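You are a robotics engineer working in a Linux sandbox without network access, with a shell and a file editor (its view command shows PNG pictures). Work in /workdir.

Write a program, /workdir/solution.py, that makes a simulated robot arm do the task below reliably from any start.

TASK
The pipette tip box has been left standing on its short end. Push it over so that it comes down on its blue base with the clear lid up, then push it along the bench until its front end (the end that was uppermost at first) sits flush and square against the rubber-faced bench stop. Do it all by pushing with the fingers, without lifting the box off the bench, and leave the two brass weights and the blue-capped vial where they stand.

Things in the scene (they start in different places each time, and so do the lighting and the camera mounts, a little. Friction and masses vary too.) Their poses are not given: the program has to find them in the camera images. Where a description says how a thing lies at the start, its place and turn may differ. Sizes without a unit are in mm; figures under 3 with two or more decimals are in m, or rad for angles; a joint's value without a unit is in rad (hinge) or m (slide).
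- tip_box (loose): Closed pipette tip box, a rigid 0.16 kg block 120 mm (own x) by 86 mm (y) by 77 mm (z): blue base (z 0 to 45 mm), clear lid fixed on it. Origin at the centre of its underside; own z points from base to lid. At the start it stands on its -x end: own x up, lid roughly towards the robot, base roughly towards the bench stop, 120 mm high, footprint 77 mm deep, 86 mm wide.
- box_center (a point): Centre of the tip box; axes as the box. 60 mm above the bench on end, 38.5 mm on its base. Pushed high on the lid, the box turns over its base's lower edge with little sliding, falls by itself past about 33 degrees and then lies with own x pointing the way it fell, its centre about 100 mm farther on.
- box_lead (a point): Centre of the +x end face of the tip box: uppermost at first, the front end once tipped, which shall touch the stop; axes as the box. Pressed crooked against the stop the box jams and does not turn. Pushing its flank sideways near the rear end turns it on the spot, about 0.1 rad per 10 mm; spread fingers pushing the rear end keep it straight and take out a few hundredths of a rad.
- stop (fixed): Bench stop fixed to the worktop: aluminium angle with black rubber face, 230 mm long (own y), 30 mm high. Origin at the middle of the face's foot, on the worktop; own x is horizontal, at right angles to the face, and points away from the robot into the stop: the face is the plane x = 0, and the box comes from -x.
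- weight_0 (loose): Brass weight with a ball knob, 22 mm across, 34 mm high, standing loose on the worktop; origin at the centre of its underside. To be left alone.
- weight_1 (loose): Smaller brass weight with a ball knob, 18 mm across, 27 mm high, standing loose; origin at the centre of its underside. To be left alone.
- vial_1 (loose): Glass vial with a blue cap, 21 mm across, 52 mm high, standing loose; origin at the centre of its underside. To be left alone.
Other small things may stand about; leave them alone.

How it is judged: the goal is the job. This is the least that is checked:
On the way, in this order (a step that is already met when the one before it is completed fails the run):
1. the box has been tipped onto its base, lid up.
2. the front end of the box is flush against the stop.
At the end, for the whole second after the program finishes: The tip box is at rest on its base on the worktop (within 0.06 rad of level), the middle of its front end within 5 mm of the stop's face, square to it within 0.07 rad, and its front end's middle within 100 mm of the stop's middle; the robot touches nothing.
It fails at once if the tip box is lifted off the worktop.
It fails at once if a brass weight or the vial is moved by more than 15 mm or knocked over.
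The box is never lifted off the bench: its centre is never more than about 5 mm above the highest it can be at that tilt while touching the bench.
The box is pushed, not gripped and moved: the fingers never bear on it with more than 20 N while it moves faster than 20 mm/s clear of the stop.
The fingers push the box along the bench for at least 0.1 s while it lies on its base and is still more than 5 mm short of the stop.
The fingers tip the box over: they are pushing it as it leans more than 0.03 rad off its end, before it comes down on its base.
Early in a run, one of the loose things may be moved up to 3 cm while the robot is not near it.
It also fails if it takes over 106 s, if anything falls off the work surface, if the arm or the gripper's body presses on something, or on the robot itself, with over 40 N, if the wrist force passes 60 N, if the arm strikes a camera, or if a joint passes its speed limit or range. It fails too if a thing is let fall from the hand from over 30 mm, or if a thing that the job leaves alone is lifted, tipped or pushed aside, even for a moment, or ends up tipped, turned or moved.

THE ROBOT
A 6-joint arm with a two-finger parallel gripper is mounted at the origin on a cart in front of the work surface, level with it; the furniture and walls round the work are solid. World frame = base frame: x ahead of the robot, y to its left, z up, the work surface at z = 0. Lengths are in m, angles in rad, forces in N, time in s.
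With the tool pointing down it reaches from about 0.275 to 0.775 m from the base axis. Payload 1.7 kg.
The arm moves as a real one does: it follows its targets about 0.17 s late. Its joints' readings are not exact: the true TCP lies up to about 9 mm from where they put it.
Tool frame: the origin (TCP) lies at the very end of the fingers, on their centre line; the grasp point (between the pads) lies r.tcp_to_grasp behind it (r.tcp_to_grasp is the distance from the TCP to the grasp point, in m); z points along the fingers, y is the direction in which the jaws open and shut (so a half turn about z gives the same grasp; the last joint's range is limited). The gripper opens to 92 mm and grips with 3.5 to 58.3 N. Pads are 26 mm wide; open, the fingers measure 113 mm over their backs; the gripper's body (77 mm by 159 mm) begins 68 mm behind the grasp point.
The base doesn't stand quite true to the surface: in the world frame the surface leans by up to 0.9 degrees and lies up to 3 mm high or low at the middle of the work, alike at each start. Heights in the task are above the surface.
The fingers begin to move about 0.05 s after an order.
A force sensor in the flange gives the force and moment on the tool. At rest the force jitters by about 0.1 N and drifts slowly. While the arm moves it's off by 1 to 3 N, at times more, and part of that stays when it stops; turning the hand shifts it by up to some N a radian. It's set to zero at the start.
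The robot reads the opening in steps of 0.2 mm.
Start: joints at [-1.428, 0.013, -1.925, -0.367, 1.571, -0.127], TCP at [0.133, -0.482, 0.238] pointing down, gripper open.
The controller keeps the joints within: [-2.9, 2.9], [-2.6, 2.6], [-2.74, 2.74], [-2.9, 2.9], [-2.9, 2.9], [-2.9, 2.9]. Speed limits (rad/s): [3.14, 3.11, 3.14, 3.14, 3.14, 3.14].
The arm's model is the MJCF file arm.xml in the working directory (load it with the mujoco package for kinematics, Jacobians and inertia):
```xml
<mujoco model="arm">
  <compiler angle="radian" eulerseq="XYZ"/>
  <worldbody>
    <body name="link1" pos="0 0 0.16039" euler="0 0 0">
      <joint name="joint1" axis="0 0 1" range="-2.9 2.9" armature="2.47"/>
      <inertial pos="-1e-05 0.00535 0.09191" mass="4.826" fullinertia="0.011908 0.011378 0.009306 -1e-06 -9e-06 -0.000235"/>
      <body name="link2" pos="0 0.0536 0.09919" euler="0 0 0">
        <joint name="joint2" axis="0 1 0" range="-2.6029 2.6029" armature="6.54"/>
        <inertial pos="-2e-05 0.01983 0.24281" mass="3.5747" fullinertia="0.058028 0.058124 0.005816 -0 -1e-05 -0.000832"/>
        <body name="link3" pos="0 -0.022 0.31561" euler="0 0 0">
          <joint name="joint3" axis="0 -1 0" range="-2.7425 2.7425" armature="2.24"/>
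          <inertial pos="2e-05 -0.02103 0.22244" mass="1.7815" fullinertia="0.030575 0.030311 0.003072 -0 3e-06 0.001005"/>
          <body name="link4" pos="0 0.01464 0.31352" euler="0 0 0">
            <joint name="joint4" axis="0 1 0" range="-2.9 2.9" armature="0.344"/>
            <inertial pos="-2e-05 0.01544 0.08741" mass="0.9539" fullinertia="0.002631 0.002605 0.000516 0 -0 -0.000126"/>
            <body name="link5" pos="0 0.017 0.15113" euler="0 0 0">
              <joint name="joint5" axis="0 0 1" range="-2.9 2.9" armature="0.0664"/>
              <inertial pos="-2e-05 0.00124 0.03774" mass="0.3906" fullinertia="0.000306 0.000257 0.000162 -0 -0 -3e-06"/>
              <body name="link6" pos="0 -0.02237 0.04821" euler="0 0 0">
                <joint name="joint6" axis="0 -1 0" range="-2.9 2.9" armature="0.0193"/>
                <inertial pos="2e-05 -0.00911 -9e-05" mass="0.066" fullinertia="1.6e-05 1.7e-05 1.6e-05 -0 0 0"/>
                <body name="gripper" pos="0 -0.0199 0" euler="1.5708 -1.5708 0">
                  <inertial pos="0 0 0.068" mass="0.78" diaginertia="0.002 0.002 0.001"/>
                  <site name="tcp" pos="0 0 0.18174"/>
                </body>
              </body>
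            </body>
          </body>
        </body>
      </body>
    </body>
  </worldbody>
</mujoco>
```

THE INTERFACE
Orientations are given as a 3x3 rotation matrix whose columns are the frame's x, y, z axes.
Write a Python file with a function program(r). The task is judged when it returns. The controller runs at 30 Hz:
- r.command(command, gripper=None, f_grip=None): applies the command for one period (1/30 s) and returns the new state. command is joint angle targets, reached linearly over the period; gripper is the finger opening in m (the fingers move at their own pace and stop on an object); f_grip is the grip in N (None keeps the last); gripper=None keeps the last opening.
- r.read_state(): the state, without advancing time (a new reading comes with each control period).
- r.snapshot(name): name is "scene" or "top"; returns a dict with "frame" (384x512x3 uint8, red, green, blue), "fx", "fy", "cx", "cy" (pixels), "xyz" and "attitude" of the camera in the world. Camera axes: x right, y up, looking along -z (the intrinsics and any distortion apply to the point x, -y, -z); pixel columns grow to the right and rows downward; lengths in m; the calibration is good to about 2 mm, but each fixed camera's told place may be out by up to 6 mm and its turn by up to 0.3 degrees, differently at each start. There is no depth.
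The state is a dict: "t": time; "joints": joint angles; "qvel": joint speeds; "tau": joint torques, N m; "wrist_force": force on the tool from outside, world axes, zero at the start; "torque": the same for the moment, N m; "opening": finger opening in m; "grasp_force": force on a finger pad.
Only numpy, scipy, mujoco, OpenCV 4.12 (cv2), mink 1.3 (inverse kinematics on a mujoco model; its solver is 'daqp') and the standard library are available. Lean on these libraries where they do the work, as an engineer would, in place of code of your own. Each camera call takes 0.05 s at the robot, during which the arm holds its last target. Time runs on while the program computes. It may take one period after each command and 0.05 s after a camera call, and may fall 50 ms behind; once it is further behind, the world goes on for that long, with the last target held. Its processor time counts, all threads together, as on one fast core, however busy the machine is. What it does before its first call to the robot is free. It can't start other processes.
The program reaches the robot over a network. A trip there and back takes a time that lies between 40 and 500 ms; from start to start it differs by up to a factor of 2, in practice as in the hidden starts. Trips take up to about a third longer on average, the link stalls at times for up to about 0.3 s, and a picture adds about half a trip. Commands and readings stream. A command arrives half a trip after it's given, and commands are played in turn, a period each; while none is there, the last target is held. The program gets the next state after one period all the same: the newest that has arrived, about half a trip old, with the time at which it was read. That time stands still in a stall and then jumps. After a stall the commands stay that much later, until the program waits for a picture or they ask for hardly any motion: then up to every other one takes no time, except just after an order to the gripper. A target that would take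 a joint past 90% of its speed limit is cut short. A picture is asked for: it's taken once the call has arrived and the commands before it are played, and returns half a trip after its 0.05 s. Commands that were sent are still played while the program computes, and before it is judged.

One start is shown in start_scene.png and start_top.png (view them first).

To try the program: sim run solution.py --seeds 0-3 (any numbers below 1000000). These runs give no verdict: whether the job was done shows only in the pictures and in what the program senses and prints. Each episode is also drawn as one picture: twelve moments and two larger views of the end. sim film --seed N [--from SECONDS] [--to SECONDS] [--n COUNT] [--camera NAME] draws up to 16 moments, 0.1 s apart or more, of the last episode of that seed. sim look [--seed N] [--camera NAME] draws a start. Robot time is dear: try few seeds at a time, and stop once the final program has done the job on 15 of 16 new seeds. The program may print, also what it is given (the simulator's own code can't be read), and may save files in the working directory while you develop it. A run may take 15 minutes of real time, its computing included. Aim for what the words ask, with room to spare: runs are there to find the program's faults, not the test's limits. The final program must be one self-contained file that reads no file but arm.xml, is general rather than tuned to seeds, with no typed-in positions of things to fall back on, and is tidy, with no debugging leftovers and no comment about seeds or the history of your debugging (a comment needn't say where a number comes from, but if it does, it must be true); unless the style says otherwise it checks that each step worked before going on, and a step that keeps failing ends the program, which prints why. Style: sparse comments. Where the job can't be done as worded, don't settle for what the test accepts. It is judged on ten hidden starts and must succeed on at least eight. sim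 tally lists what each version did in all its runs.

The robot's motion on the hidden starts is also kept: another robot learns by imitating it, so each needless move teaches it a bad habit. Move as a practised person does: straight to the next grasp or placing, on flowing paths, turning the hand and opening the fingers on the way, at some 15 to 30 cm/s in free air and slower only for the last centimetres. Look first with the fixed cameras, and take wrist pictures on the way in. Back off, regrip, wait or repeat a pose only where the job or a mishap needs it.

View /workdir/start_scene.png

View /workdir/start_top.png

```bash
cd /workdir; ls -la; sim --help; sim run --help; sim look --help; sim film --help; nproc
```

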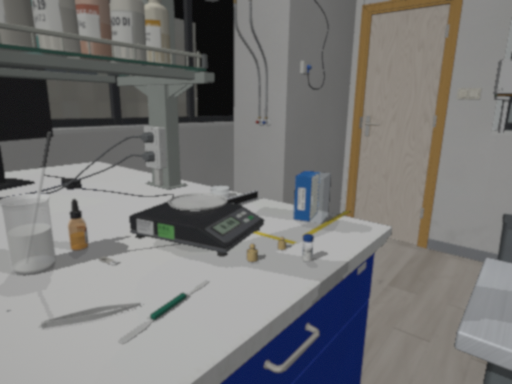

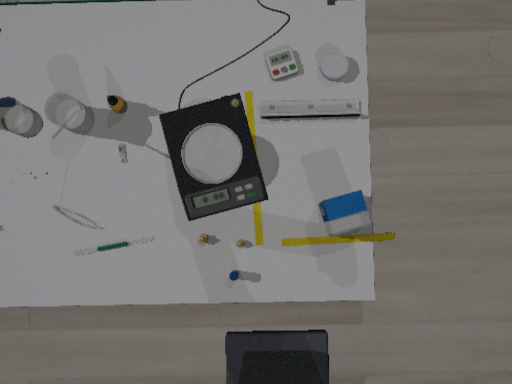

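```text
total 476
drwxr-xr-x  3 agent agent   4096 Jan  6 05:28 .
drwxr-xr-x 23 root  root    4096 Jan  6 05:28 ..
-rw-r--r--  1 agent agent   2080 Jan  1  1970 arm.xml
drwxr-xr-x  2 agent agent   4096 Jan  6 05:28 pics
-rw-r--r--  1 agent agent 195570 Jan  1  1970 start_scene.png
-rw-r--r--  1 agent agent 274019 Jan  1  1970 start_top.png
usage: sim [-h] {run,look,film,tally} ...

positional arguments:
  {run,look,film,tally}

options:
  -h, --help            show this help message and exit
usage: sim run [-h] [--seeds SEEDS] [--film] program

positional arguments:
  program

options:
  -h, --help     show this help message and exit
  --seeds SEEDS
  --film
usage: sim look [-h] [--seed SEED] [--camera CAMERA]

options:
  -h, --help       show this help message and exit
  --seed SEED
  --camera CAMERA
usage: sim film [-h] [--seed SEED] [--from START] [--to STOP] [--n N]
                [--camera CAMERA]

options:
  -h, --help       show this help message and exit
  --seed SEED
  --from START
  --to STOP
  --n N
  --camera CAMERA
4
```

```bash
cd /workdir; mkdir -p data; cat > grab.py <<'E'
import numpy as np, pickle, time, os, glob
def program(r):
    s=r.read_state(); print(s, r.tcp_to_grasp, [a for a in dir(r) if a[0]!='_'])
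    d={}
    for n in ("top","scene"):
        d[n]=r.snapshot(n); print({k:v for k,v in d[n].items() if k!='frame'}, r.read_state()['t'])
    d['top2']=r.snapshot('top')
    pickle.dump(d,open('data/g%d.pkl'%time.time_ns(),'wb'))
E
time sim run grab.py --seeds 0-7; ls data pics
```

```text
seed 0: ran (1.96 s)
  peaks (forces smoothed over 0.04 s; joint_speed as a share of its limit): {'wrist_N': 0.03, 'joint_speed': 0.0}
  printed:
    {'t': 0.0, 'joints': array([-1.42781242,  0.01328893, -1.92598975, -0.36719628,  1.5708006 ,
           -0.12683502]), 'qvel': array([ 0.0010336 , -0.00047122, -0.00212289, -0.00100723, -0.00202776,
           -0.00013569]), 'tau': array([  0.0232349 , -13.23145377,  13.08436512,  -3.23058137,
            -0.01434028,   0.02568478]), 'wrist_force': array([0., 0., 0.]), 'torque': array([-4.18735953e-05, -5.89174864e-04,  3.56398003e-04]), 'grasp_force': 0.0, 'opening': 0.09196} 0.0115 ['MotionError', 'command', 'read_state', 'snapshot', 'tcp_to_grasp']
    {'fx': 609.9152270539607, 'fy': 609.9152270539607, 'cx': 255.7127144105462, 'cy': 190.8976817119322, 'xyz': array([0.53159938, 0.04027105, 1.40765656]), 'attitude': array([[ 0.00268785,  0.99836462, -0.05710396],
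           [-0.99998799,  0.00244948, -0.00424384],
           [-0.00409703,  0.05711469,  0.99835922]])} 0.1667
    {'fx': 348.55903229985574, 'fy': 348.55903229985574, 'cx': 257.5711119390381, 'cy': 191.46504087030345, 'xyz': array([0.09765318, 0.66791546, 0.29902668]), 'attitude': array([[-0.81223298,  0.12296175, -0.57022627],
           [-0.58264171, -0.21859114,  0.7827813 ],
           [-0.02839425,  0.96803839,  0.24918957]])} 0.3833
seed 1: ran (2.09 s)
  peaks (forces smoothed over 0.04 s; joint_speed as a share of its limit): {'wrist_N': 0.03, 'joint_speed': 0.0}
  printed:
    {'t': 0.0, 'joints': array([-1.42779597,  0.01330401, -1.92601269, -0.36721266,  1.57080525,
           -0.1267915 ]), 'qvel': array([-0.00037123,  0.00051909, -0.00182326, -0.00024629,  0.00188145,
            0.00163688]), 'tau': array([  0.03718311, -13.31579849,  13.11619977,  -3.22102924,
             0.05673668,   0.05985407]), 'wrist_force': array([0., 0., 0.]), 'torque': array([0.00682887, 0.00455232, 0.00257319]), 'grasp_force': 0.0, 'opening': 0.09196} 0.0115 ['MotionError', 'command', 'read_state', 'snapshot', 'tcp_to_grasp']
    {'fx': 609.9152270539607, 'fy': 609.9152270539607, 'cx': 255.7127144105462, 'cy': 190.8976817119322, 'xyz': array([0.53137306, 0.02960565, 1.40311334]), 'attitude': array([[-1.93095327e-02,  9.99284211e-01, -3.25300979e-02],
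           [-9.99813503e-01, -1.92889107e-02,  9.47665667e-04],
           [ 3.19517186e-04,  3.25423301e-02,  9.99470307e-01]])} 0.2
    {'fx': 348.55903229985574, 'fy': 348.55903229985574, 'cx': 257.5711119390381, 'cy': 191.46504087030345, 'xyz': array([0.11382582, 0.68628514, 0.30178923]), 'attitude': array([[-0.78804131,  0.1526488 , -0.59639687],
           [-0.61557072, -0.20793254,  0.76015574],
           [-0.00797345,  0.96615858,  0.25782556]])} 0.4583
seed 2: ran (2.0 s)
  peaks (forces smoothed over 0.04 s; joint_speed as a share of its limit): {'wrist_N': 0.03, 'joint_speed': 0.0}
  printed:
    {'t': 0.0, 'joints': array([-1.42777382,  0.01330457, -1.92600211, -0.36719782,  1.57078734,
           -0.1267783 ]), 'qvel': array([-0.00062457, -0.00074928,  0.00120337,  0.00057123,  0.00089709,
           -0.00162947]), 'tau': array([ 2.34659714e-02, -1.33724959e+01,  1.30818515e+01, -3.23186363e+00,
           -8.50390419e-03, -4.63760756e-02]), 'wrist_force': array([0., 0., 0.]), 'torque': array([-0.00010483,  0.00099209,  0.00074813]), 'grasp_force': 0.0, 'opening': 0.09196} 0.0115 ['MotionError', 'command', 'read_state', 'snapshot', 'tcp_to_grasp']
    {'fx': 609.9152270539607, 'fy': 609.9152270539607, 'cx': 255.7127144105462, 'cy': 190.8976817119322, 'xyz': array([0.51766132, 0.02192006, 1.43194764]), 'attitude': array([[-0.02943035,  0.99806677, -0.05474105],
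           [-0.99951588, -0.02993765, -0.00847023],
           [-0.01009267,  0.05446527,  0.99846466]])} 0.175
    {'fx': 348.55903229985574, 'fy': 348.55903229985574, 'cx': 257.5711119390381, 'cy': 191.46504087030345, 'xyz': array([0.09299309, 0.66756754, 0.30761968]), 'attitude': array([[-7.97417976e-01,  1.58582763e-01, -5.82216522e-01],
           [-6.03427012e-01, -2.10590943e-01,  7.69108117e-01],
           [-6.42236120e-04,  9.64625815e-01,  2.63622126e-01]])} 0.4083
seed 3: ran (2.07 s)
  peaks (forces smoothed over 0.04 s; joint_speed as a share of its limit): {'wrist_N': 0.03, 'joint_speed': 0.0}
  printed:
    {'t': 0.0, 'joints': array([-1.42778978,  0.01330161, -1.92601854, -0.36719969,  1.57082739,
           -0.12680017]), 'qvel': array([-0.00095912,  0.001176  ,  0.00013383,  0.00097562, -0.00073518,
           -0.0011524 ]), 'tau': array([-3.03684272e-02, -1.34677533e+01,  1.30673609e+01, -3.15970198e+00,
            2.18484088e-02, -9.26757394e-03]), 'wrist_force': array([0., 0., 0.]), 'torque': array([-0.00537599,  0.00084203,  0.00409825]), 'grasp_force': 0.0, 'opening': 0.09196} 0.0115 ['MotionError', 'command', 'read_state', 'snapshot', 'tcp_to_grasp']
    {'fx': 609.9152270539607, 'fy': 609.9152270539607, 'cx': 255.7127144105462, 'cy': 190.8976817119322, 'xyz': array([0.53290875, 0.02152234, 1.42685361]), 'attitude': array([[-0.01252298,  0.99910478, -0.04040809],
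           [-0.99988461, -0.0128598 , -0.00808621],
           [-0.00859861,  0.04030217,  0.99915054]])} 0.1917
    {'fx': 348.55903229985574, 'fy': 348.55903229985574, 'cx': 257.5711119390381, 'cy': 191.46504087030345, 'xyz': array([0.1025485 , 0.6792197 , 0.31194337]), 'attitude': array([[-0.78976687,  0.16849166, -0.58981256],
           [-0.61309718, -0.18626214,  0.7677358 ],
           [ 0.01949733,  0.96794472,  0.25040543]])} 0.45
seed 4: ran (2.15 s)
  peaks (forces smoothed over 0.04 s; joint_speed as a share of its limit): {'wrist_N': 0.03, 'joint_speed': 0.0}
  printed:
    {'t': 0.0, 'joints': array([-1.42779209,  0.0133047 , -1.92600676, -0.36718649,  1.57080868,
           -0.12680129]), 'qvel': array([-0.0002043 ,  0.00064203, -0.00066632, -0.00106854, -0.00127149,
            0.00034754]), 'tau': array([ 1.22486519e-02, -1.34224020e+01,  1.30670728e+01, -3.20635642e+00,
           -6.60268349e-02, -3.52414045e-02]), 'wrist_force': array([0., 0., 0.]), 'torque': array([ 0.00095366, -0.00178366,  0.00834665]), 'grasp_force': 0.0, 'opening': 0.09196} 0.0115 ['MotionError', 'command', 'read_state', 'snapshot', 'tcp_to_grasp']
    {'fx': 609.9152270539607, 'fy': 609.9152270539607, 'cx': 255.7127144105462, 'cy': 190.8976817119322, 'xyz': array([0.5335612 , 0.02783139, 1.39969988]), 'attitude': array([[-3.29352749e-02,  9.97701178e-01, -5.92252299e-02],
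           [-9.99457008e-01, -3.28194056e-02,  2.92834269e-03],
           [ 9.77874105e-04,  5.92895169e-02,  9.98240350e-01]])} 0.2083
    {'fx': 348.55903229985574, 'fy': 348.55903229985574, 'cx': 257.5711119390381, 'cy': 191.46504087030345, 'xyz': array([0.10904317, 0.68996519, 0.32346776]), 'attitude': array([[-0.79902357,  0.1701393 , -0.57672693],
           [-0.60128106, -0.21852665,  0.76857478],
           [ 0.00473457,  0.96088434,  0.27690948]])} 0.4917
seed 5: ran (1.93 s)
  peaks (forces smoothed over 0.04 s; joint_speed as a share of its limit): {'wrist_N': 0.03, 'joint_speed': 0.0}
  printed:
    {'t': 0.0, 'joints': array([-1.42778854,  0.01328725, -1.92601104, -0.36722478,  1.5708118 ,
           -0.12682197]), 'qvel': array([ 0.00056975,  0.00230497, -0.0010789 , -0.00197492,  0.00029225,
           -0.00016764]), 'tau': array([  0.01861091, -13.54028864,  13.0026481 ,  -3.1767104 ,
            -0.08329022,   0.02990176]), 'wrist_force': array([0., 0., 0.]), 'torque': array([-0.00803274, -0.0028252 , -0.0006853 ]), 'grasp_force': 0.0, 'opening': 0.09196} 0.0115 ['MotionError', 'command', 'read_state', 'snapshot', 'tcp_to_grasp']
    {'fx': 609.9152270539607, 'fy': 609.9152270539607, 'cx': 255.7127144105462, 'cy': 190.8976817119322, 'xyz': array([0.50799733, 0.0278484 , 1.42972313]), 'attitude': array([[-0.01987666,  0.99766495, -0.06534193],
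           [-0.99979783, -0.02003248, -0.0017303 ],
           [-0.00303522,  0.06529432,  0.99786143]])} 0.1583
    {'fx': 348.55903229985574, 'fy': 348.55903229985574, 'cx': 257.5711119390381, 'cy': 191.46504087030345, 'xyz': array([0.10455669, 0.69556775, 0.3004441 ]), 'attitude': array([[-0.78651511,  0.12356565, -0.60508307],
           [-0.61738738, -0.18121462,  0.7655025 ],
           [-0.01506009,  0.97564993,  0.21881591]])} 0.3667
seed 6: ran (2.01 s)
  peaks (forces smoothed over 0.04 s; joint_speed as a share of its limit): {'wrist_N': 0.03, 'joint_speed': 0.0}
  printed:
    {'t': 0.0, 'joints': array([-1.4278139 ,  0.01328455, -1.92601163, -0.36720674,  1.57078188,
           -0.12678114]), 'qvel': array([-1.08048983e-03,  1.91247334e-03,  6.11722457e-05, -1.22893949e-03,
           -9.84680295e-04,  4.99102089e-04]), 'tau': array([-7.75233093e-03, -1.34291908e+01,  1.30775958e+01, -3.14607971e+00,
            5.30535081e-02,  2.87181097e-02]), 'wrist_force': array([0., 0., 0.]), 'torque': array([ 0.00099354, -0.00537564,  0.0037067 ]), 'grasp_force': 0.0, 'opening': 0.09196} 0.0115 ['MotionError', 'command', 'read_state', 'snapshot', 'tcp_to_grasp']
    {'fx': 609.9152270539607, 'fy': 609.9152270539607, 'cx': 255.7127144105462, 'cy': 190.8976817119322, 'xyz': array([0.51577786, 0.00912004, 1.43051236]), 'attitude': array([[ 0.02389016,  0.99834855, -0.05224391],
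           [-0.99967514,  0.02339234, -0.01011976],
           [-0.00888094,  0.0524687 ,  0.99858308]])} 0.175
    {'fx': 348.55903229985574, 'fy': 348.55903229985574, 'cx': 257.5711119390381, 'cy': 191.46504087030345, 'xyz': array([0.11539386, 0.69564625, 0.32452107]), 'attitude': array([[-0.80404691,  0.1306517 , -0.58003336],
           [-0.59402925, -0.21796228,  0.77435244],
           [-0.02525493,  0.96717247,  0.25286283]])} 0.4167
seed 7: ran (1.87 s)
  peaks (forces smoothed over 0.04 s; joint_speed as a share of its limit): {'wrist_N': 0.03, 'joint_speed': 0.0}
  printed:
    {'t': 0.0, 'joints': array([-1.42780787,  0.01330526, -1.92601514, -0.3672311 ,  1.57080881,
           -0.12681664]), 'qvel': array([-7.92360421e-04,  2.37714631e-04,  1.88490267e-05,  2.12135028e-05,
            1.35064479e-03, -1.30997904e-03]), 'tau': array([ 1.05784907e-02, -1.33566717e+01,  1.30254617e+01, -3.08473849e+00,
           -5.77890916e-02, -8.94938566e-02]), 'wrist_force': array([0., 0., 0.]), 'torque': array([ 0.00633478, -0.00220804, -0.00584893]), 'grasp_force': 0.0, 'opening': 0.09196} 0.0115 ['MotionError', 'command', 'read_state', 'snapshot', 'tcp_to_grasp']
    {'fx': 609.9152270539607, 'fy': 609.9152270539607, 'cx': 255.7127144105462, 'cy': 190.8976817119322, 'xyz': array([0.53269118, 0.03854943, 1.39988363]), 'attitude': array([[-0.01579656,  0.99912585, -0.03870396],
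           [-0.99965122, -0.01496187,  0.02176174],
           [ 0.02116364,  0.03903422,  0.99901373]])} 0.15
    {'fx': 348.55903229985574, 'fy': 348.55903229985574, 'cx': 257.5711119390381, 'cy': 191.46504087030345, 'xyz': array([0.08372108, 0.67460073, 0.29602554]), 'attitude': array([[-0.78793769,  0.12033118, -0.60388294],
           [-0.61555702, -0.17879605,  0.76754253],
           [-0.01561258,  0.97650007,  0.21495085]])} 0.3417
8 run
data:
g1799213367688508134.pkl
g1799213367697884273.pkl
g1799213367776868119.pkl
g1799213368131288528.pkl
g1799213371372953174.pkl
g1799213371500849257.pkl
g1799213371531650325.pkl
g1799213372092665721.pkl

pics:

real	0m9.931s
user	0m0.029s
sys	0m0.000s
```

```bash
cd /workdir; cat > view.py <<'E'
import pickle,glob,cv2,numpy as np
D=[pickle.load(open(f,'rb')) for f in sorted(glob.glob('data/g*.pkl'))]
def mont(ims,n): return np.vstack([np.hstack(ims[i:i+n]) for i in range(0,len(ims),n)])
cv2.imwrite('m_top.png',mont([cv2.resize(d['top']['frame'][40:340,170:430,::-1],None,fx=2,fy=2,interpolation=cv2.INTER_CUBIC) for d in D],4))
cv2.imwrite('m_scene.png',mont([cv2.resize(d['scene']['frame'][130:290,180:420,::-1],None,fx=2.2,fy=2.2,interpolation=cv2.INTER_CUBIC) for d in D],4))
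for d in D: print(d['top']['xyz'], np.std(d['top']['frame'].astype(float)-d['top2']['frame']))
E
python3 view.py; sim look --seed 0 --camera xx
```

View /workdir/m_top.png

View /workdir/m_scene.png

```text
[0.53137306 0.02960565 1.40311334] 2.605837551358548
[0.53290875 0.02152234 1.42685361] 2.6789757077000362
[0.53159938 0.04027105 1.40765656] 2.528497676481264
[0.51766132 0.02192006 1.43194764] 2.5581633524510647
[0.50799733 0.0278484  1.42972313] 2.6412746156075118
[0.5335612  0.02783139 1.39969988] 2.4866335197550296
[0.51577786 0.00912004 1.43051236] 2.5720810441995337
[0.53269118 0.03854943 1.39988363] 2.8647161438527604
refused: cameras: scene, top
```

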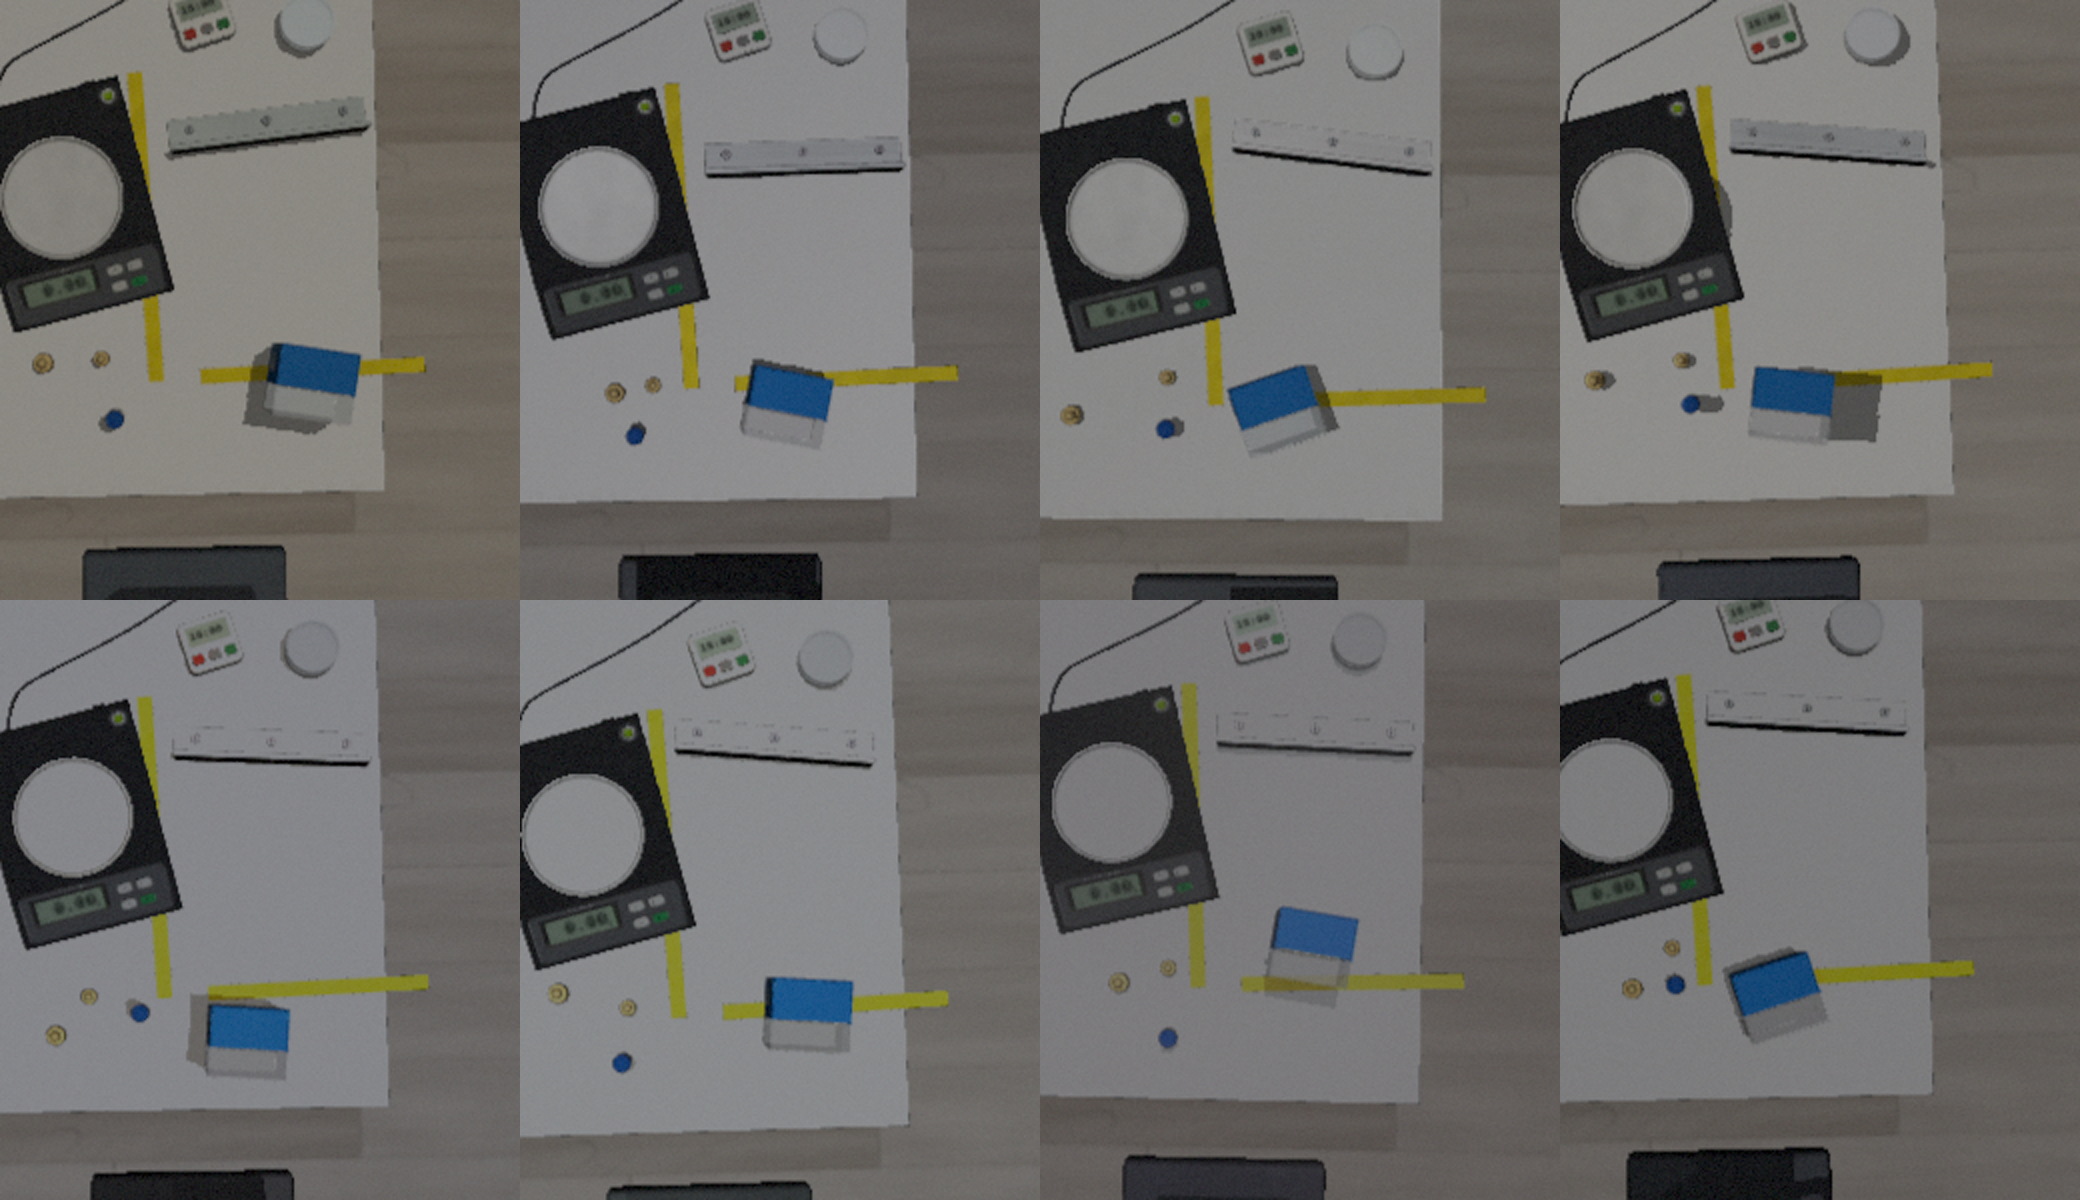

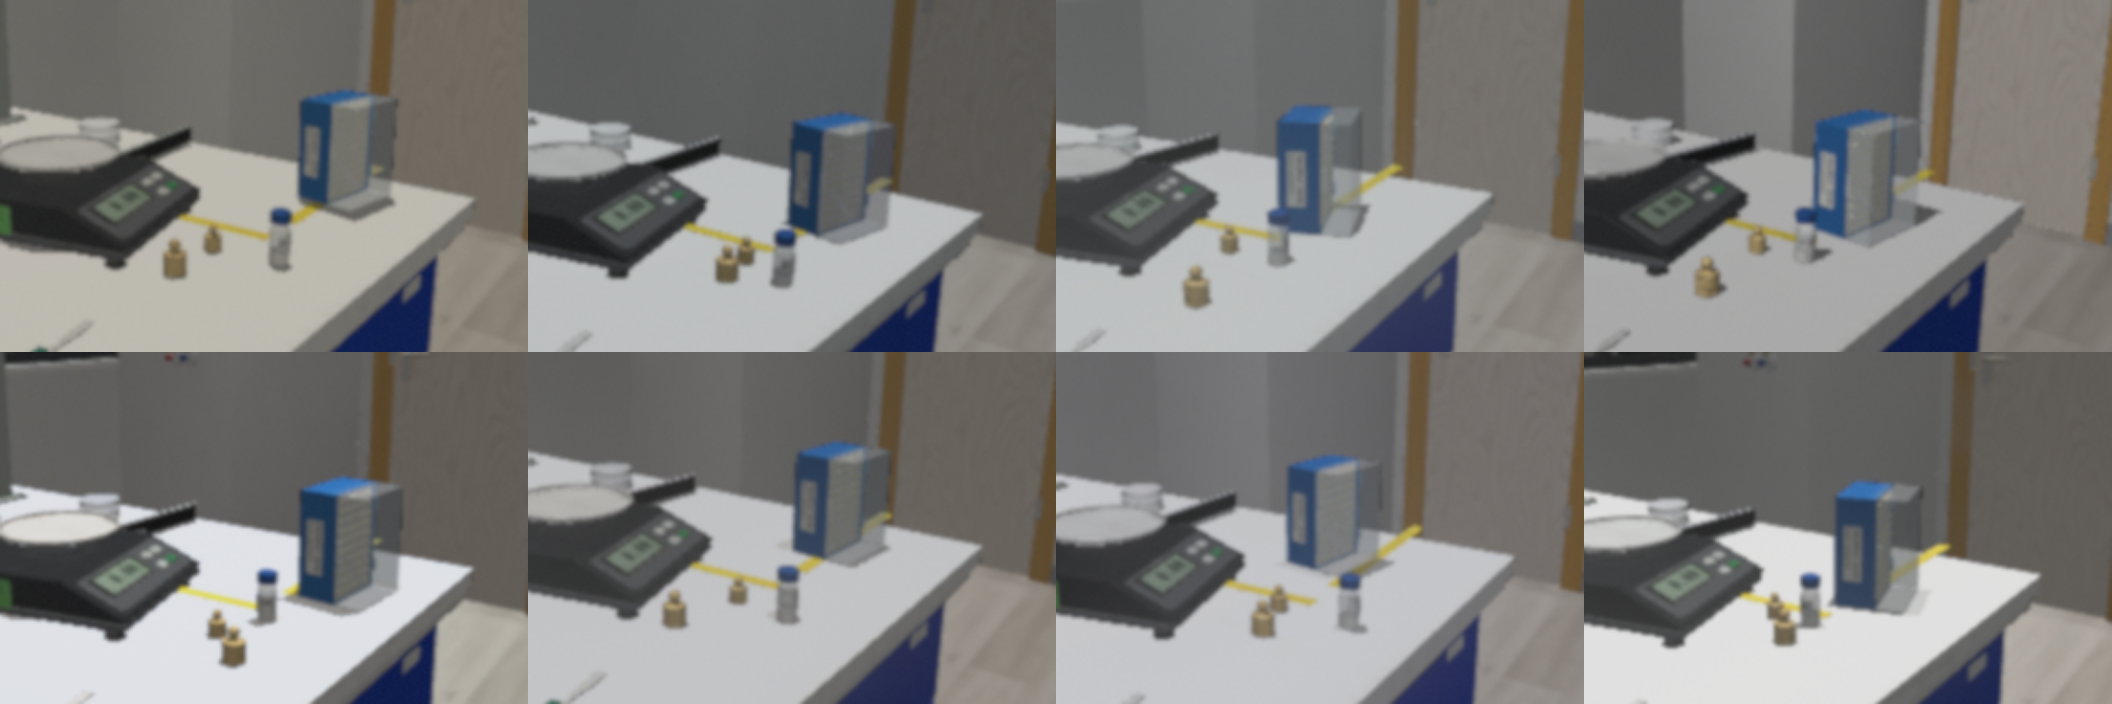

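```bash
cd /workdir; cat > view2.py <<'E'
import pickle,glob,cv2,numpy as np
D=[pickle.load(open(f,'rb')) for f in sorted(glob.glob('data/g*.pkl'))]
def mont(ims,n): return np.vstack([np.hstack(ims[i:i+n]) for i in range(0,len(ims),n)])
def up(a,k): return cv2.resize(np.clip(a[...,::-1]*1.5,0,255).astype('u1'),None,fx=k,fy=k,interpolation=cv2.INTER_NEAREST)
cv2.imwrite('m_top.png',mont([up(d['top']['frame'][185:275,265:355],5) for d in D],4))
cv2.imwrite('m_stop.png',mont([up(d['top']['frame'][85:135,235:375],6) for d in D],2))
E
python3 view2.py
```

View /workdir/m_top.png

View /workdir/m_stop.png

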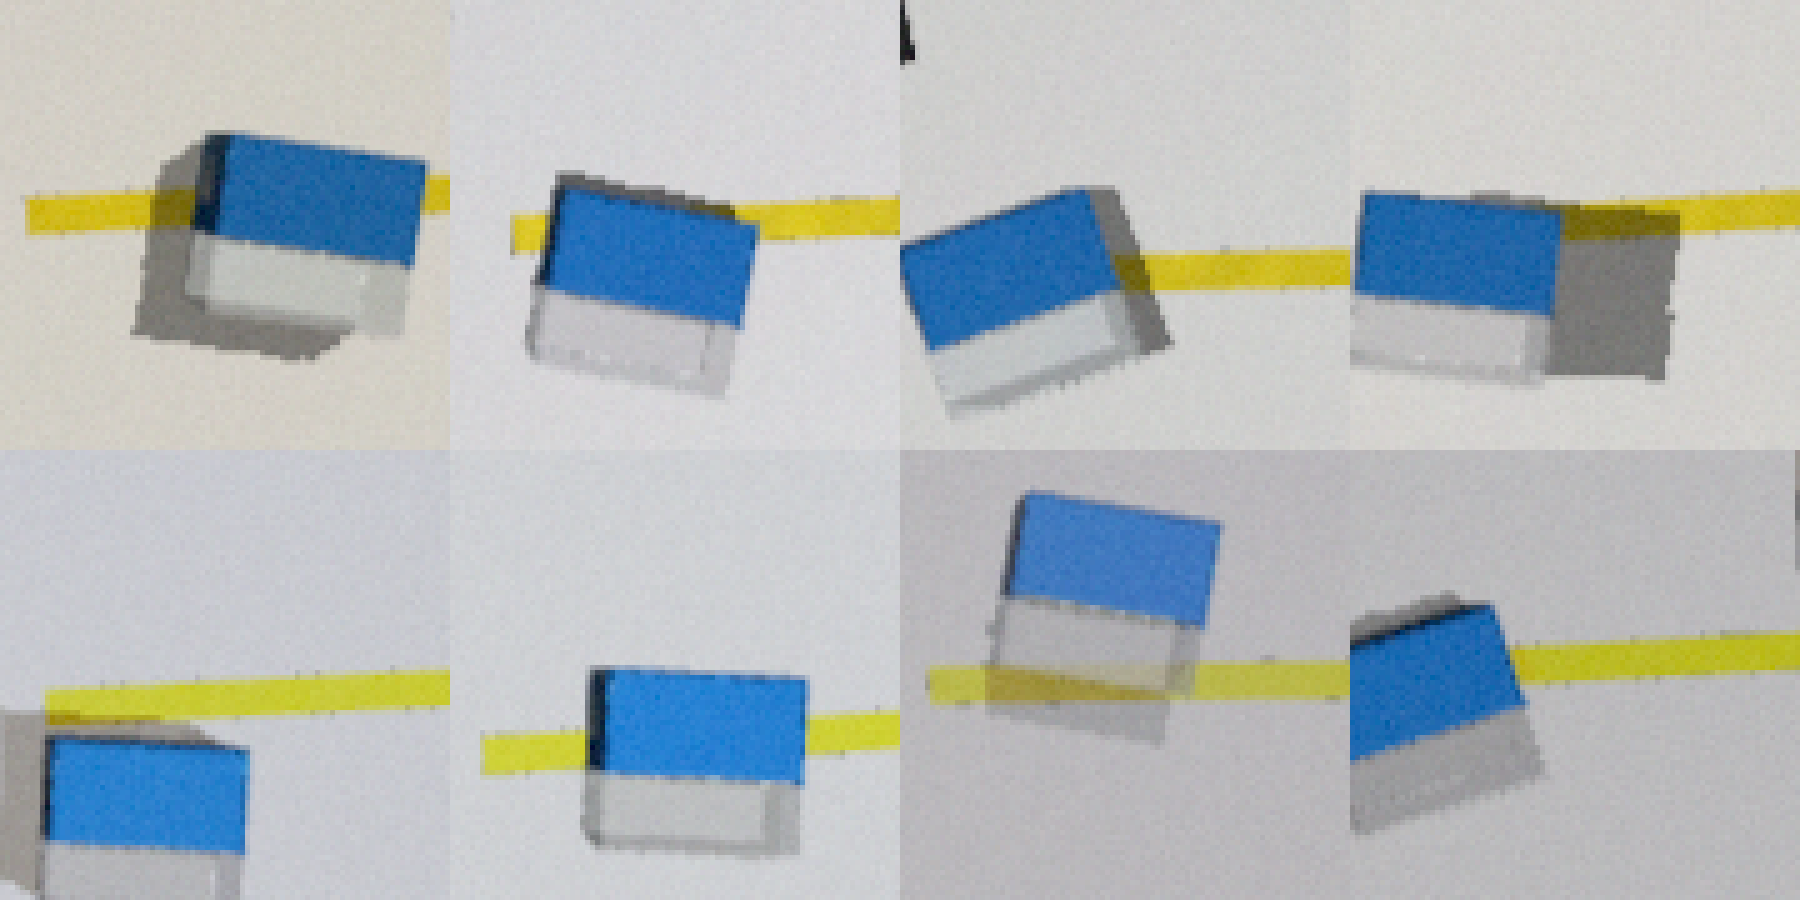

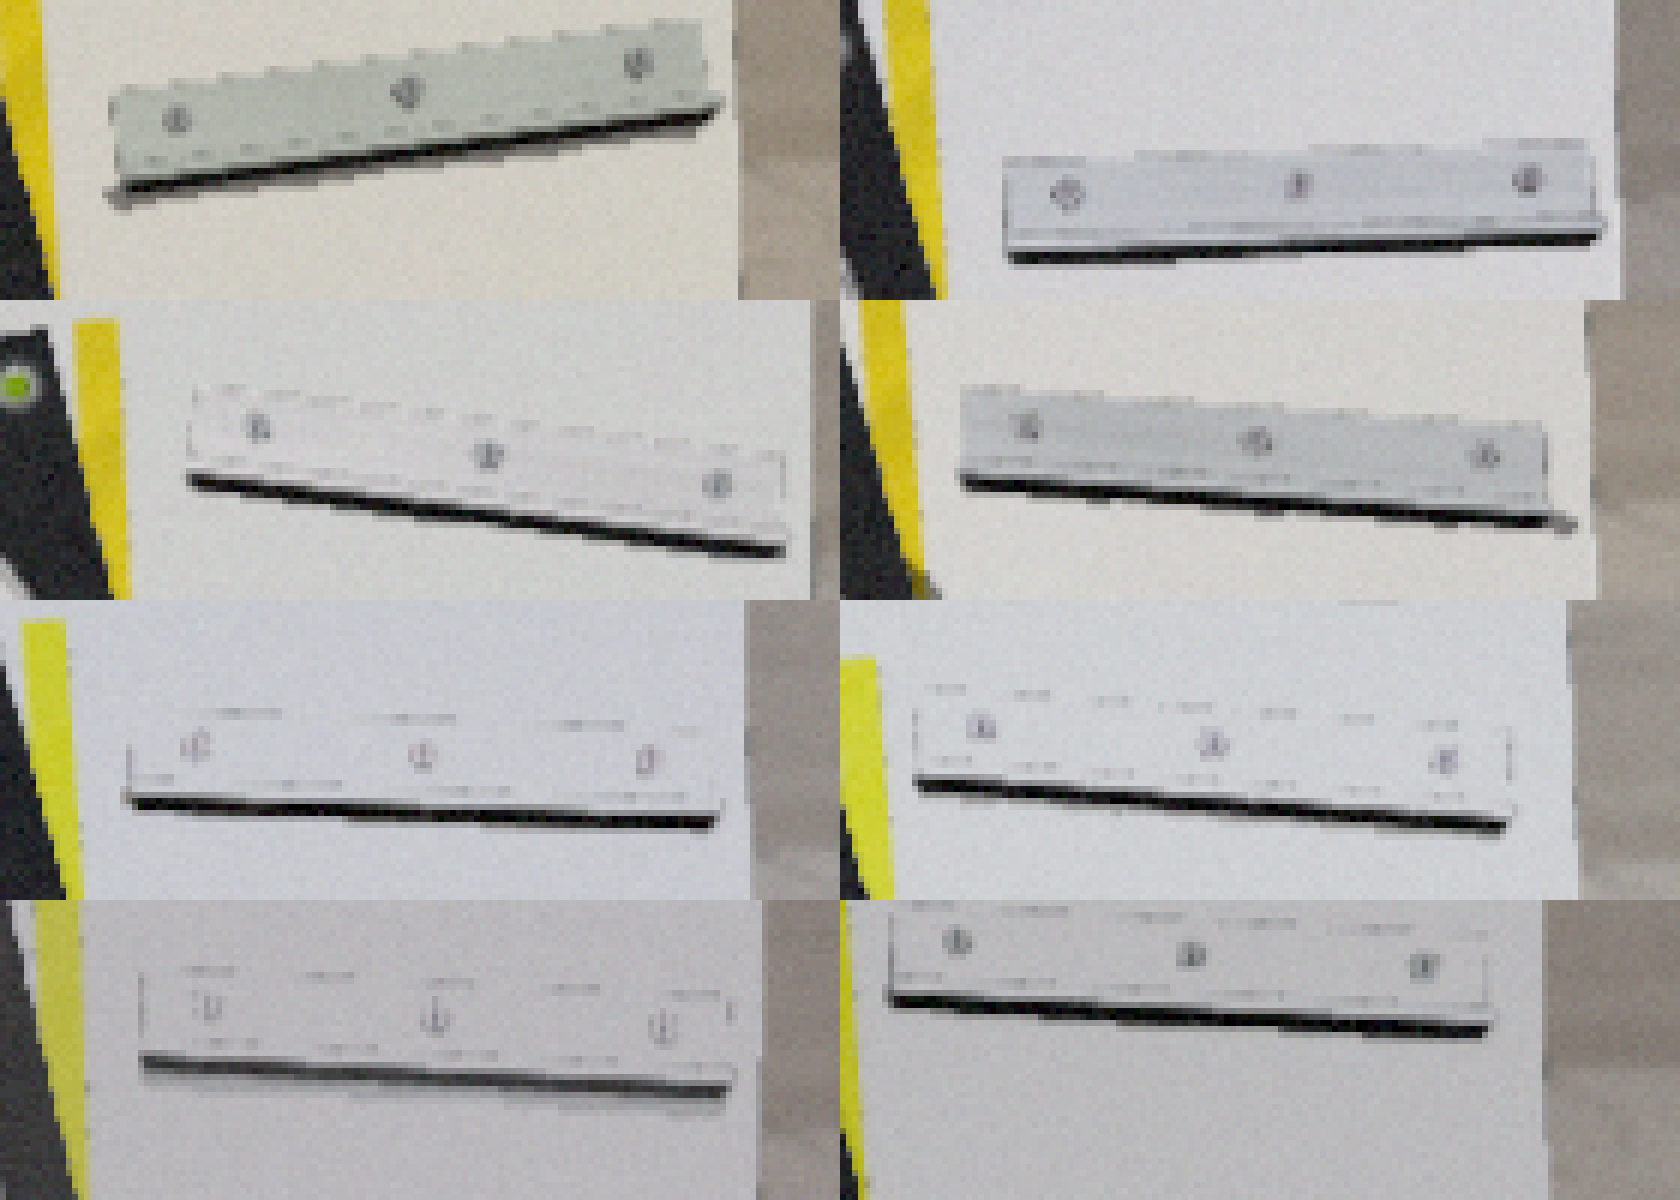

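```bash
cd /workdir; cat > perc.py <<'E'
import cv2, numpy as np
from scipy.optimize import least_squares
BOX_L, BOX_W, BOX_H, BASE_H = 0.120, 0.086, 0.077, 0.045
STOP_L, STOP_H = 0.230, 0.030
def unit(a): return np.array([np.cos(a), np.sin(a)])
def left(a): return np.array([-np.sin(a), np.cos(a)])
class View:
    def __init__(s, shot):
        s.rgb = shot["frame"].astype(np.float32)
        s.f = np.array([shot["fx"], shot["fy"]]); s.c = np.array([shot["cx"], shot["cy"]])
        s.eye = np.asarray(shot["xyz"]); s.rot = np.asarray(shot["attitude"]) * [1, -1, -1]
    def pixels(s, p):
        p = (p - s.eye) @ s.rot
        return p[..., :2] / p[..., 2:] * s.f + s.c
    def ground(s, uv, z):
        uv = np.asarray(uv, float)
        ray = np.concatenate([(uv - s.c) / s.f, np.ones_like(uv[..., :1])], -1) @ s.rot.T
        return s.eye[:2] + ray[..., :2] * (z - s.eye[2]) / ray[..., 2:]
def blobs(mask):
    n, lab, st, _ = cv2.connectedComponentsWithStats(mask.astype(np.uint8))
    return [np.argwhere(lab==i)[:, ::-1] for i in range(1, n) if st[i,4]>=25]
if __name__=='__main__':
    import pickle,glob
    for f in sorted(glob.glob('data/g*.pkl')):
        v=View(pickle.load(open(f,'rb'))['top'])
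        b=v.rgb[...,2]-v.rgb[...,0]
        out=[]
        for p in blobs(b>45):
            if len(p)>400:
                c,s,a=cv2.minAreaRect(v.ground(p,.12).astype('f4')); a=(np.radians(a)+np.pi/4)%(np.pi/2)-np.pi/4; box=(np.array(c),a); out.append(('box',np.round(c,3),np.round(s,3),round(a,2)))
        g=v.rgb.mean(2); bh=cv2.morphologyEx(g,cv2.MORPH_CLOSE,np.ones((7,7)))
        for p in blobs((g<0.5*bh)&(bh>80)):
            c,s,a=cv2.minAreaRect(v.ground(p,.03).astype('f4'))
            if .2<max(s)<.26 and min(s)<.015: a=(np.radians(a)+np.pi/4)%(np.pi/2)-np.pi/4; st=(np.array(c),a);out.append(('stop',np.round(c,3),np.round(s,3),round(a,2)))
        lead=box[0]+unit(box[1])*(.0225+.12)
        print(*out,'gap %.3f lat %.3f dyaw %.2f'%((st[0]-lead)@unit(st[1]),(lead-st[0])@left(st[1]),box[1]-st[1]))
E
cat > grab.py <<'E'
import pickle, time
def program(r):
    pickle.dump({'top':r.snapshot('top')},open('data/g%d.pkl'%time.time_ns(),'wb'))
E
sim run grab.py --seeds 8-23 >/dev/null; python3 perc.py
```

```text
('box', array([ 0.5  , -0.123]), array([0.084, 0.043]), np.float64(-0.17)) ('stop', array([ 0.757, -0.086]), array([0.005, 0.222]), np.float64(0.11)) gap 0.122 lat -0.049 dyaw -0.27
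('box', array([ 0.489, -0.072]), array([0.085, 0.044]), np.float64(-0.2)) ('stop', array([ 0.737, -0.097]), array([0.005, 0.223]), np.float64(0.02)) gap 0.109 lat -0.000 dyaw -0.22
('box', array([ 0.505, -0.018]), array([0.044, 0.085]), np.float64(0.32)) ('stop', array([ 0.77 , -0.089]), array([0.223, 0.006]), np.float64(-0.12)) gap 0.143 lat 0.100 dyaw 0.45
('box', array([ 0.493, -0.03 ]), array([0.084, 0.043]), np.float64(-0.14)) ('stop', array([ 0.759, -0.083]), array([0.223, 0.006]), np.float64(-0.1)) gap 0.128 lat 0.020 dyaw -0.04
('box', array([ 0.458, -0.049]), array([0.085, 0.044]), np.float64(-0.08)) ('stop', array([ 0.761, -0.087]), array([0.223, 0.005]), np.float64(-0.06)) gap 0.163 lat 0.017 dyaw -0.02
('box', array([ 0.503, -0.097]), array([0.085, 0.043]), np.float64(-0.09)) ('stop', array([ 0.775, -0.074]), array([0.22 , 0.005]), np.float64(-0.11)) gap 0.126 lat -0.050 dyaw 0.02
('box', array([ 0.553, -0.09 ]), array([0.084, 0.044]), np.float64(-0.15)) ('stop', array([ 0.769, -0.091]), array([0.222, 0.005]), np.float64(-0.03)) gap 0.075 lat -0.022 dyaw -0.12
('box', array([ 0.497, -0.033]), array([0.045, 0.084]), np.float64(0.3)) ('stop', array([ 0.781, -0.078]), array([0.225, 0.006]), np.float64(-0.06)) gap 0.154 lat 0.078 dyaw 0.37
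('box', array([ 0.497, -0.104]), array([0.089, 0.043]), np.float64(-0.19)) ('stop', array([ 0.737, -0.09 ]), array([0.221, 0.005]), np.float64(-0.11)) gap 0.094 lat -0.052 dyaw -0.07
('box', array([ 0.569, -0.055]), array([0.044, 0.085]), np.float64(0.28)) ('stop', array([ 0.788, -0.078]), array([0.006, 0.222]), np.float64(0.06)) gap 0.077 lat 0.067 dyaw 0.21
('box', array([ 0.485, -0.146]), array([0.043, 0.084]), np.float64(0.13)) ('stop', array([ 0.795, -0.071]), array([0.223, 0.006]), np.float64(-0.09)) gap 0.163 lat -0.070 dyaw 0.22
('box', array([ 0.479, -0.119]), array([0.085, 0.044]), np.float64(-0.15)) ('stop', array([ 0.738, -0.092]), array([0.005, 0.225]), np.float64(0.07)) gap 0.121 lat -0.040 dyaw -0.21
('box', array([ 0.454, -0.136]), array([0.045, 0.085]), np.float64(0.08)) ('stop', array([1.065, 0.508]), array([0.228, 0.005]), np.float64(-0.03)) ('stop', array([ 0.77 , -0.085]), array([0.007, 0.226]), np.float64(0.08)) gap 0.177 lat -0.026 dyaw -0.00
('box', array([ 0.524, -0.01 ]), array([0.084, 0.043]), np.float64(-0.23)) ('stop', array([ 0.791, -0.088]), array([0.223, 0.006]), np.float64(-0.06)) gap 0.131 lat 0.037 dyaw -0.17
('box', array([ 0.539, -0.078]), array([0.084, 0.044]), np.float64(-0.03)) ('stop', array([ 0.759, -0.075]), array([0.223, 0.005]), np.float64(-0.11)) gap 0.077 lat -0.016 dyaw 0.08
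('box', array([ 0.552, -0.084]), array([0.085, 0.044]), np.float64(-0.08)) ('stop', array([ 0.758, -0.085]), array([0.224, 0.005]), np.float64(-0.08)) gap 0.062 lat -0.016 dyaw 0.00
('box', array([ 0.528, -0.116]), array([0.082, 0.042]), np.float64(-0.02)) ('stop', array([ 0.762, -0.077]), array([0.221, 0.005]), np.float64(-0.03)) gap 0.090 lat -0.045 dyaw 0.01
('box', array([ 0.464, -0.146]), array([0.046, 0.085]), np.float64(0.18)) ('stop', array([ 0.776, -0.097]), array([0.223, 0.006]), np.float64(-0.04)) gap 0.171 lat -0.029 dyaw 0.22
('box', array([ 0.48 , -0.106]), array([0.083, 0.042]), np.float64(-0.01)) ('stop', array([ 0.76 , -0.081]), array([0.222, 0.006]), np.float64(-0.1)) gap 0.134 lat -0.040 dyaw 0.09
('box', array([ 0.536, -0.077]), array([0.043, 0.084]), np.float64(0.02)) ('stop', array([ 0.774, -0.069]), array([0.223, 0.006]), np.float64(-0.1)) gap 0.095 lat -0.015 dyaw 0.13
('box', array([ 0.525, -0.119]), array([0.043, 0.084]), np.float64(0.28)) ('stop', array([ 0.748, -0.094]), array([0.004, 0.224]), np.float64(0.01)) gap 0.085 lat 0.015 dyaw 0.27
('box', array([ 0.492, -0.038]), array([0.045, 0.084]), np.float64(0.26)) ('stop', array([ 0.742, -0.095]), array([0.005, 0.223]), np.float64(0.03)) gap 0.109 lat 0.096 dyaw 0.23
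('box', array([ 0.511, -0.033]), array([0.084, 0.043]), np.float64(-0.12)) ('stop', array([ 0.785, -0.073]), array([0.223, 0.006]), np.float64(-0.1)) gap 0.134 lat 0.009 dyaw -0.02
('box', array([ 0.55 , -0.108]), array([0.09 , 0.044]), np.float64(-0.17)) ('stop', array([ 0.763, -0.084]), array([0.222, 0.006]), np.float64(-0.1)) gap 0.067 lat -0.055 dyaw -0.07
```

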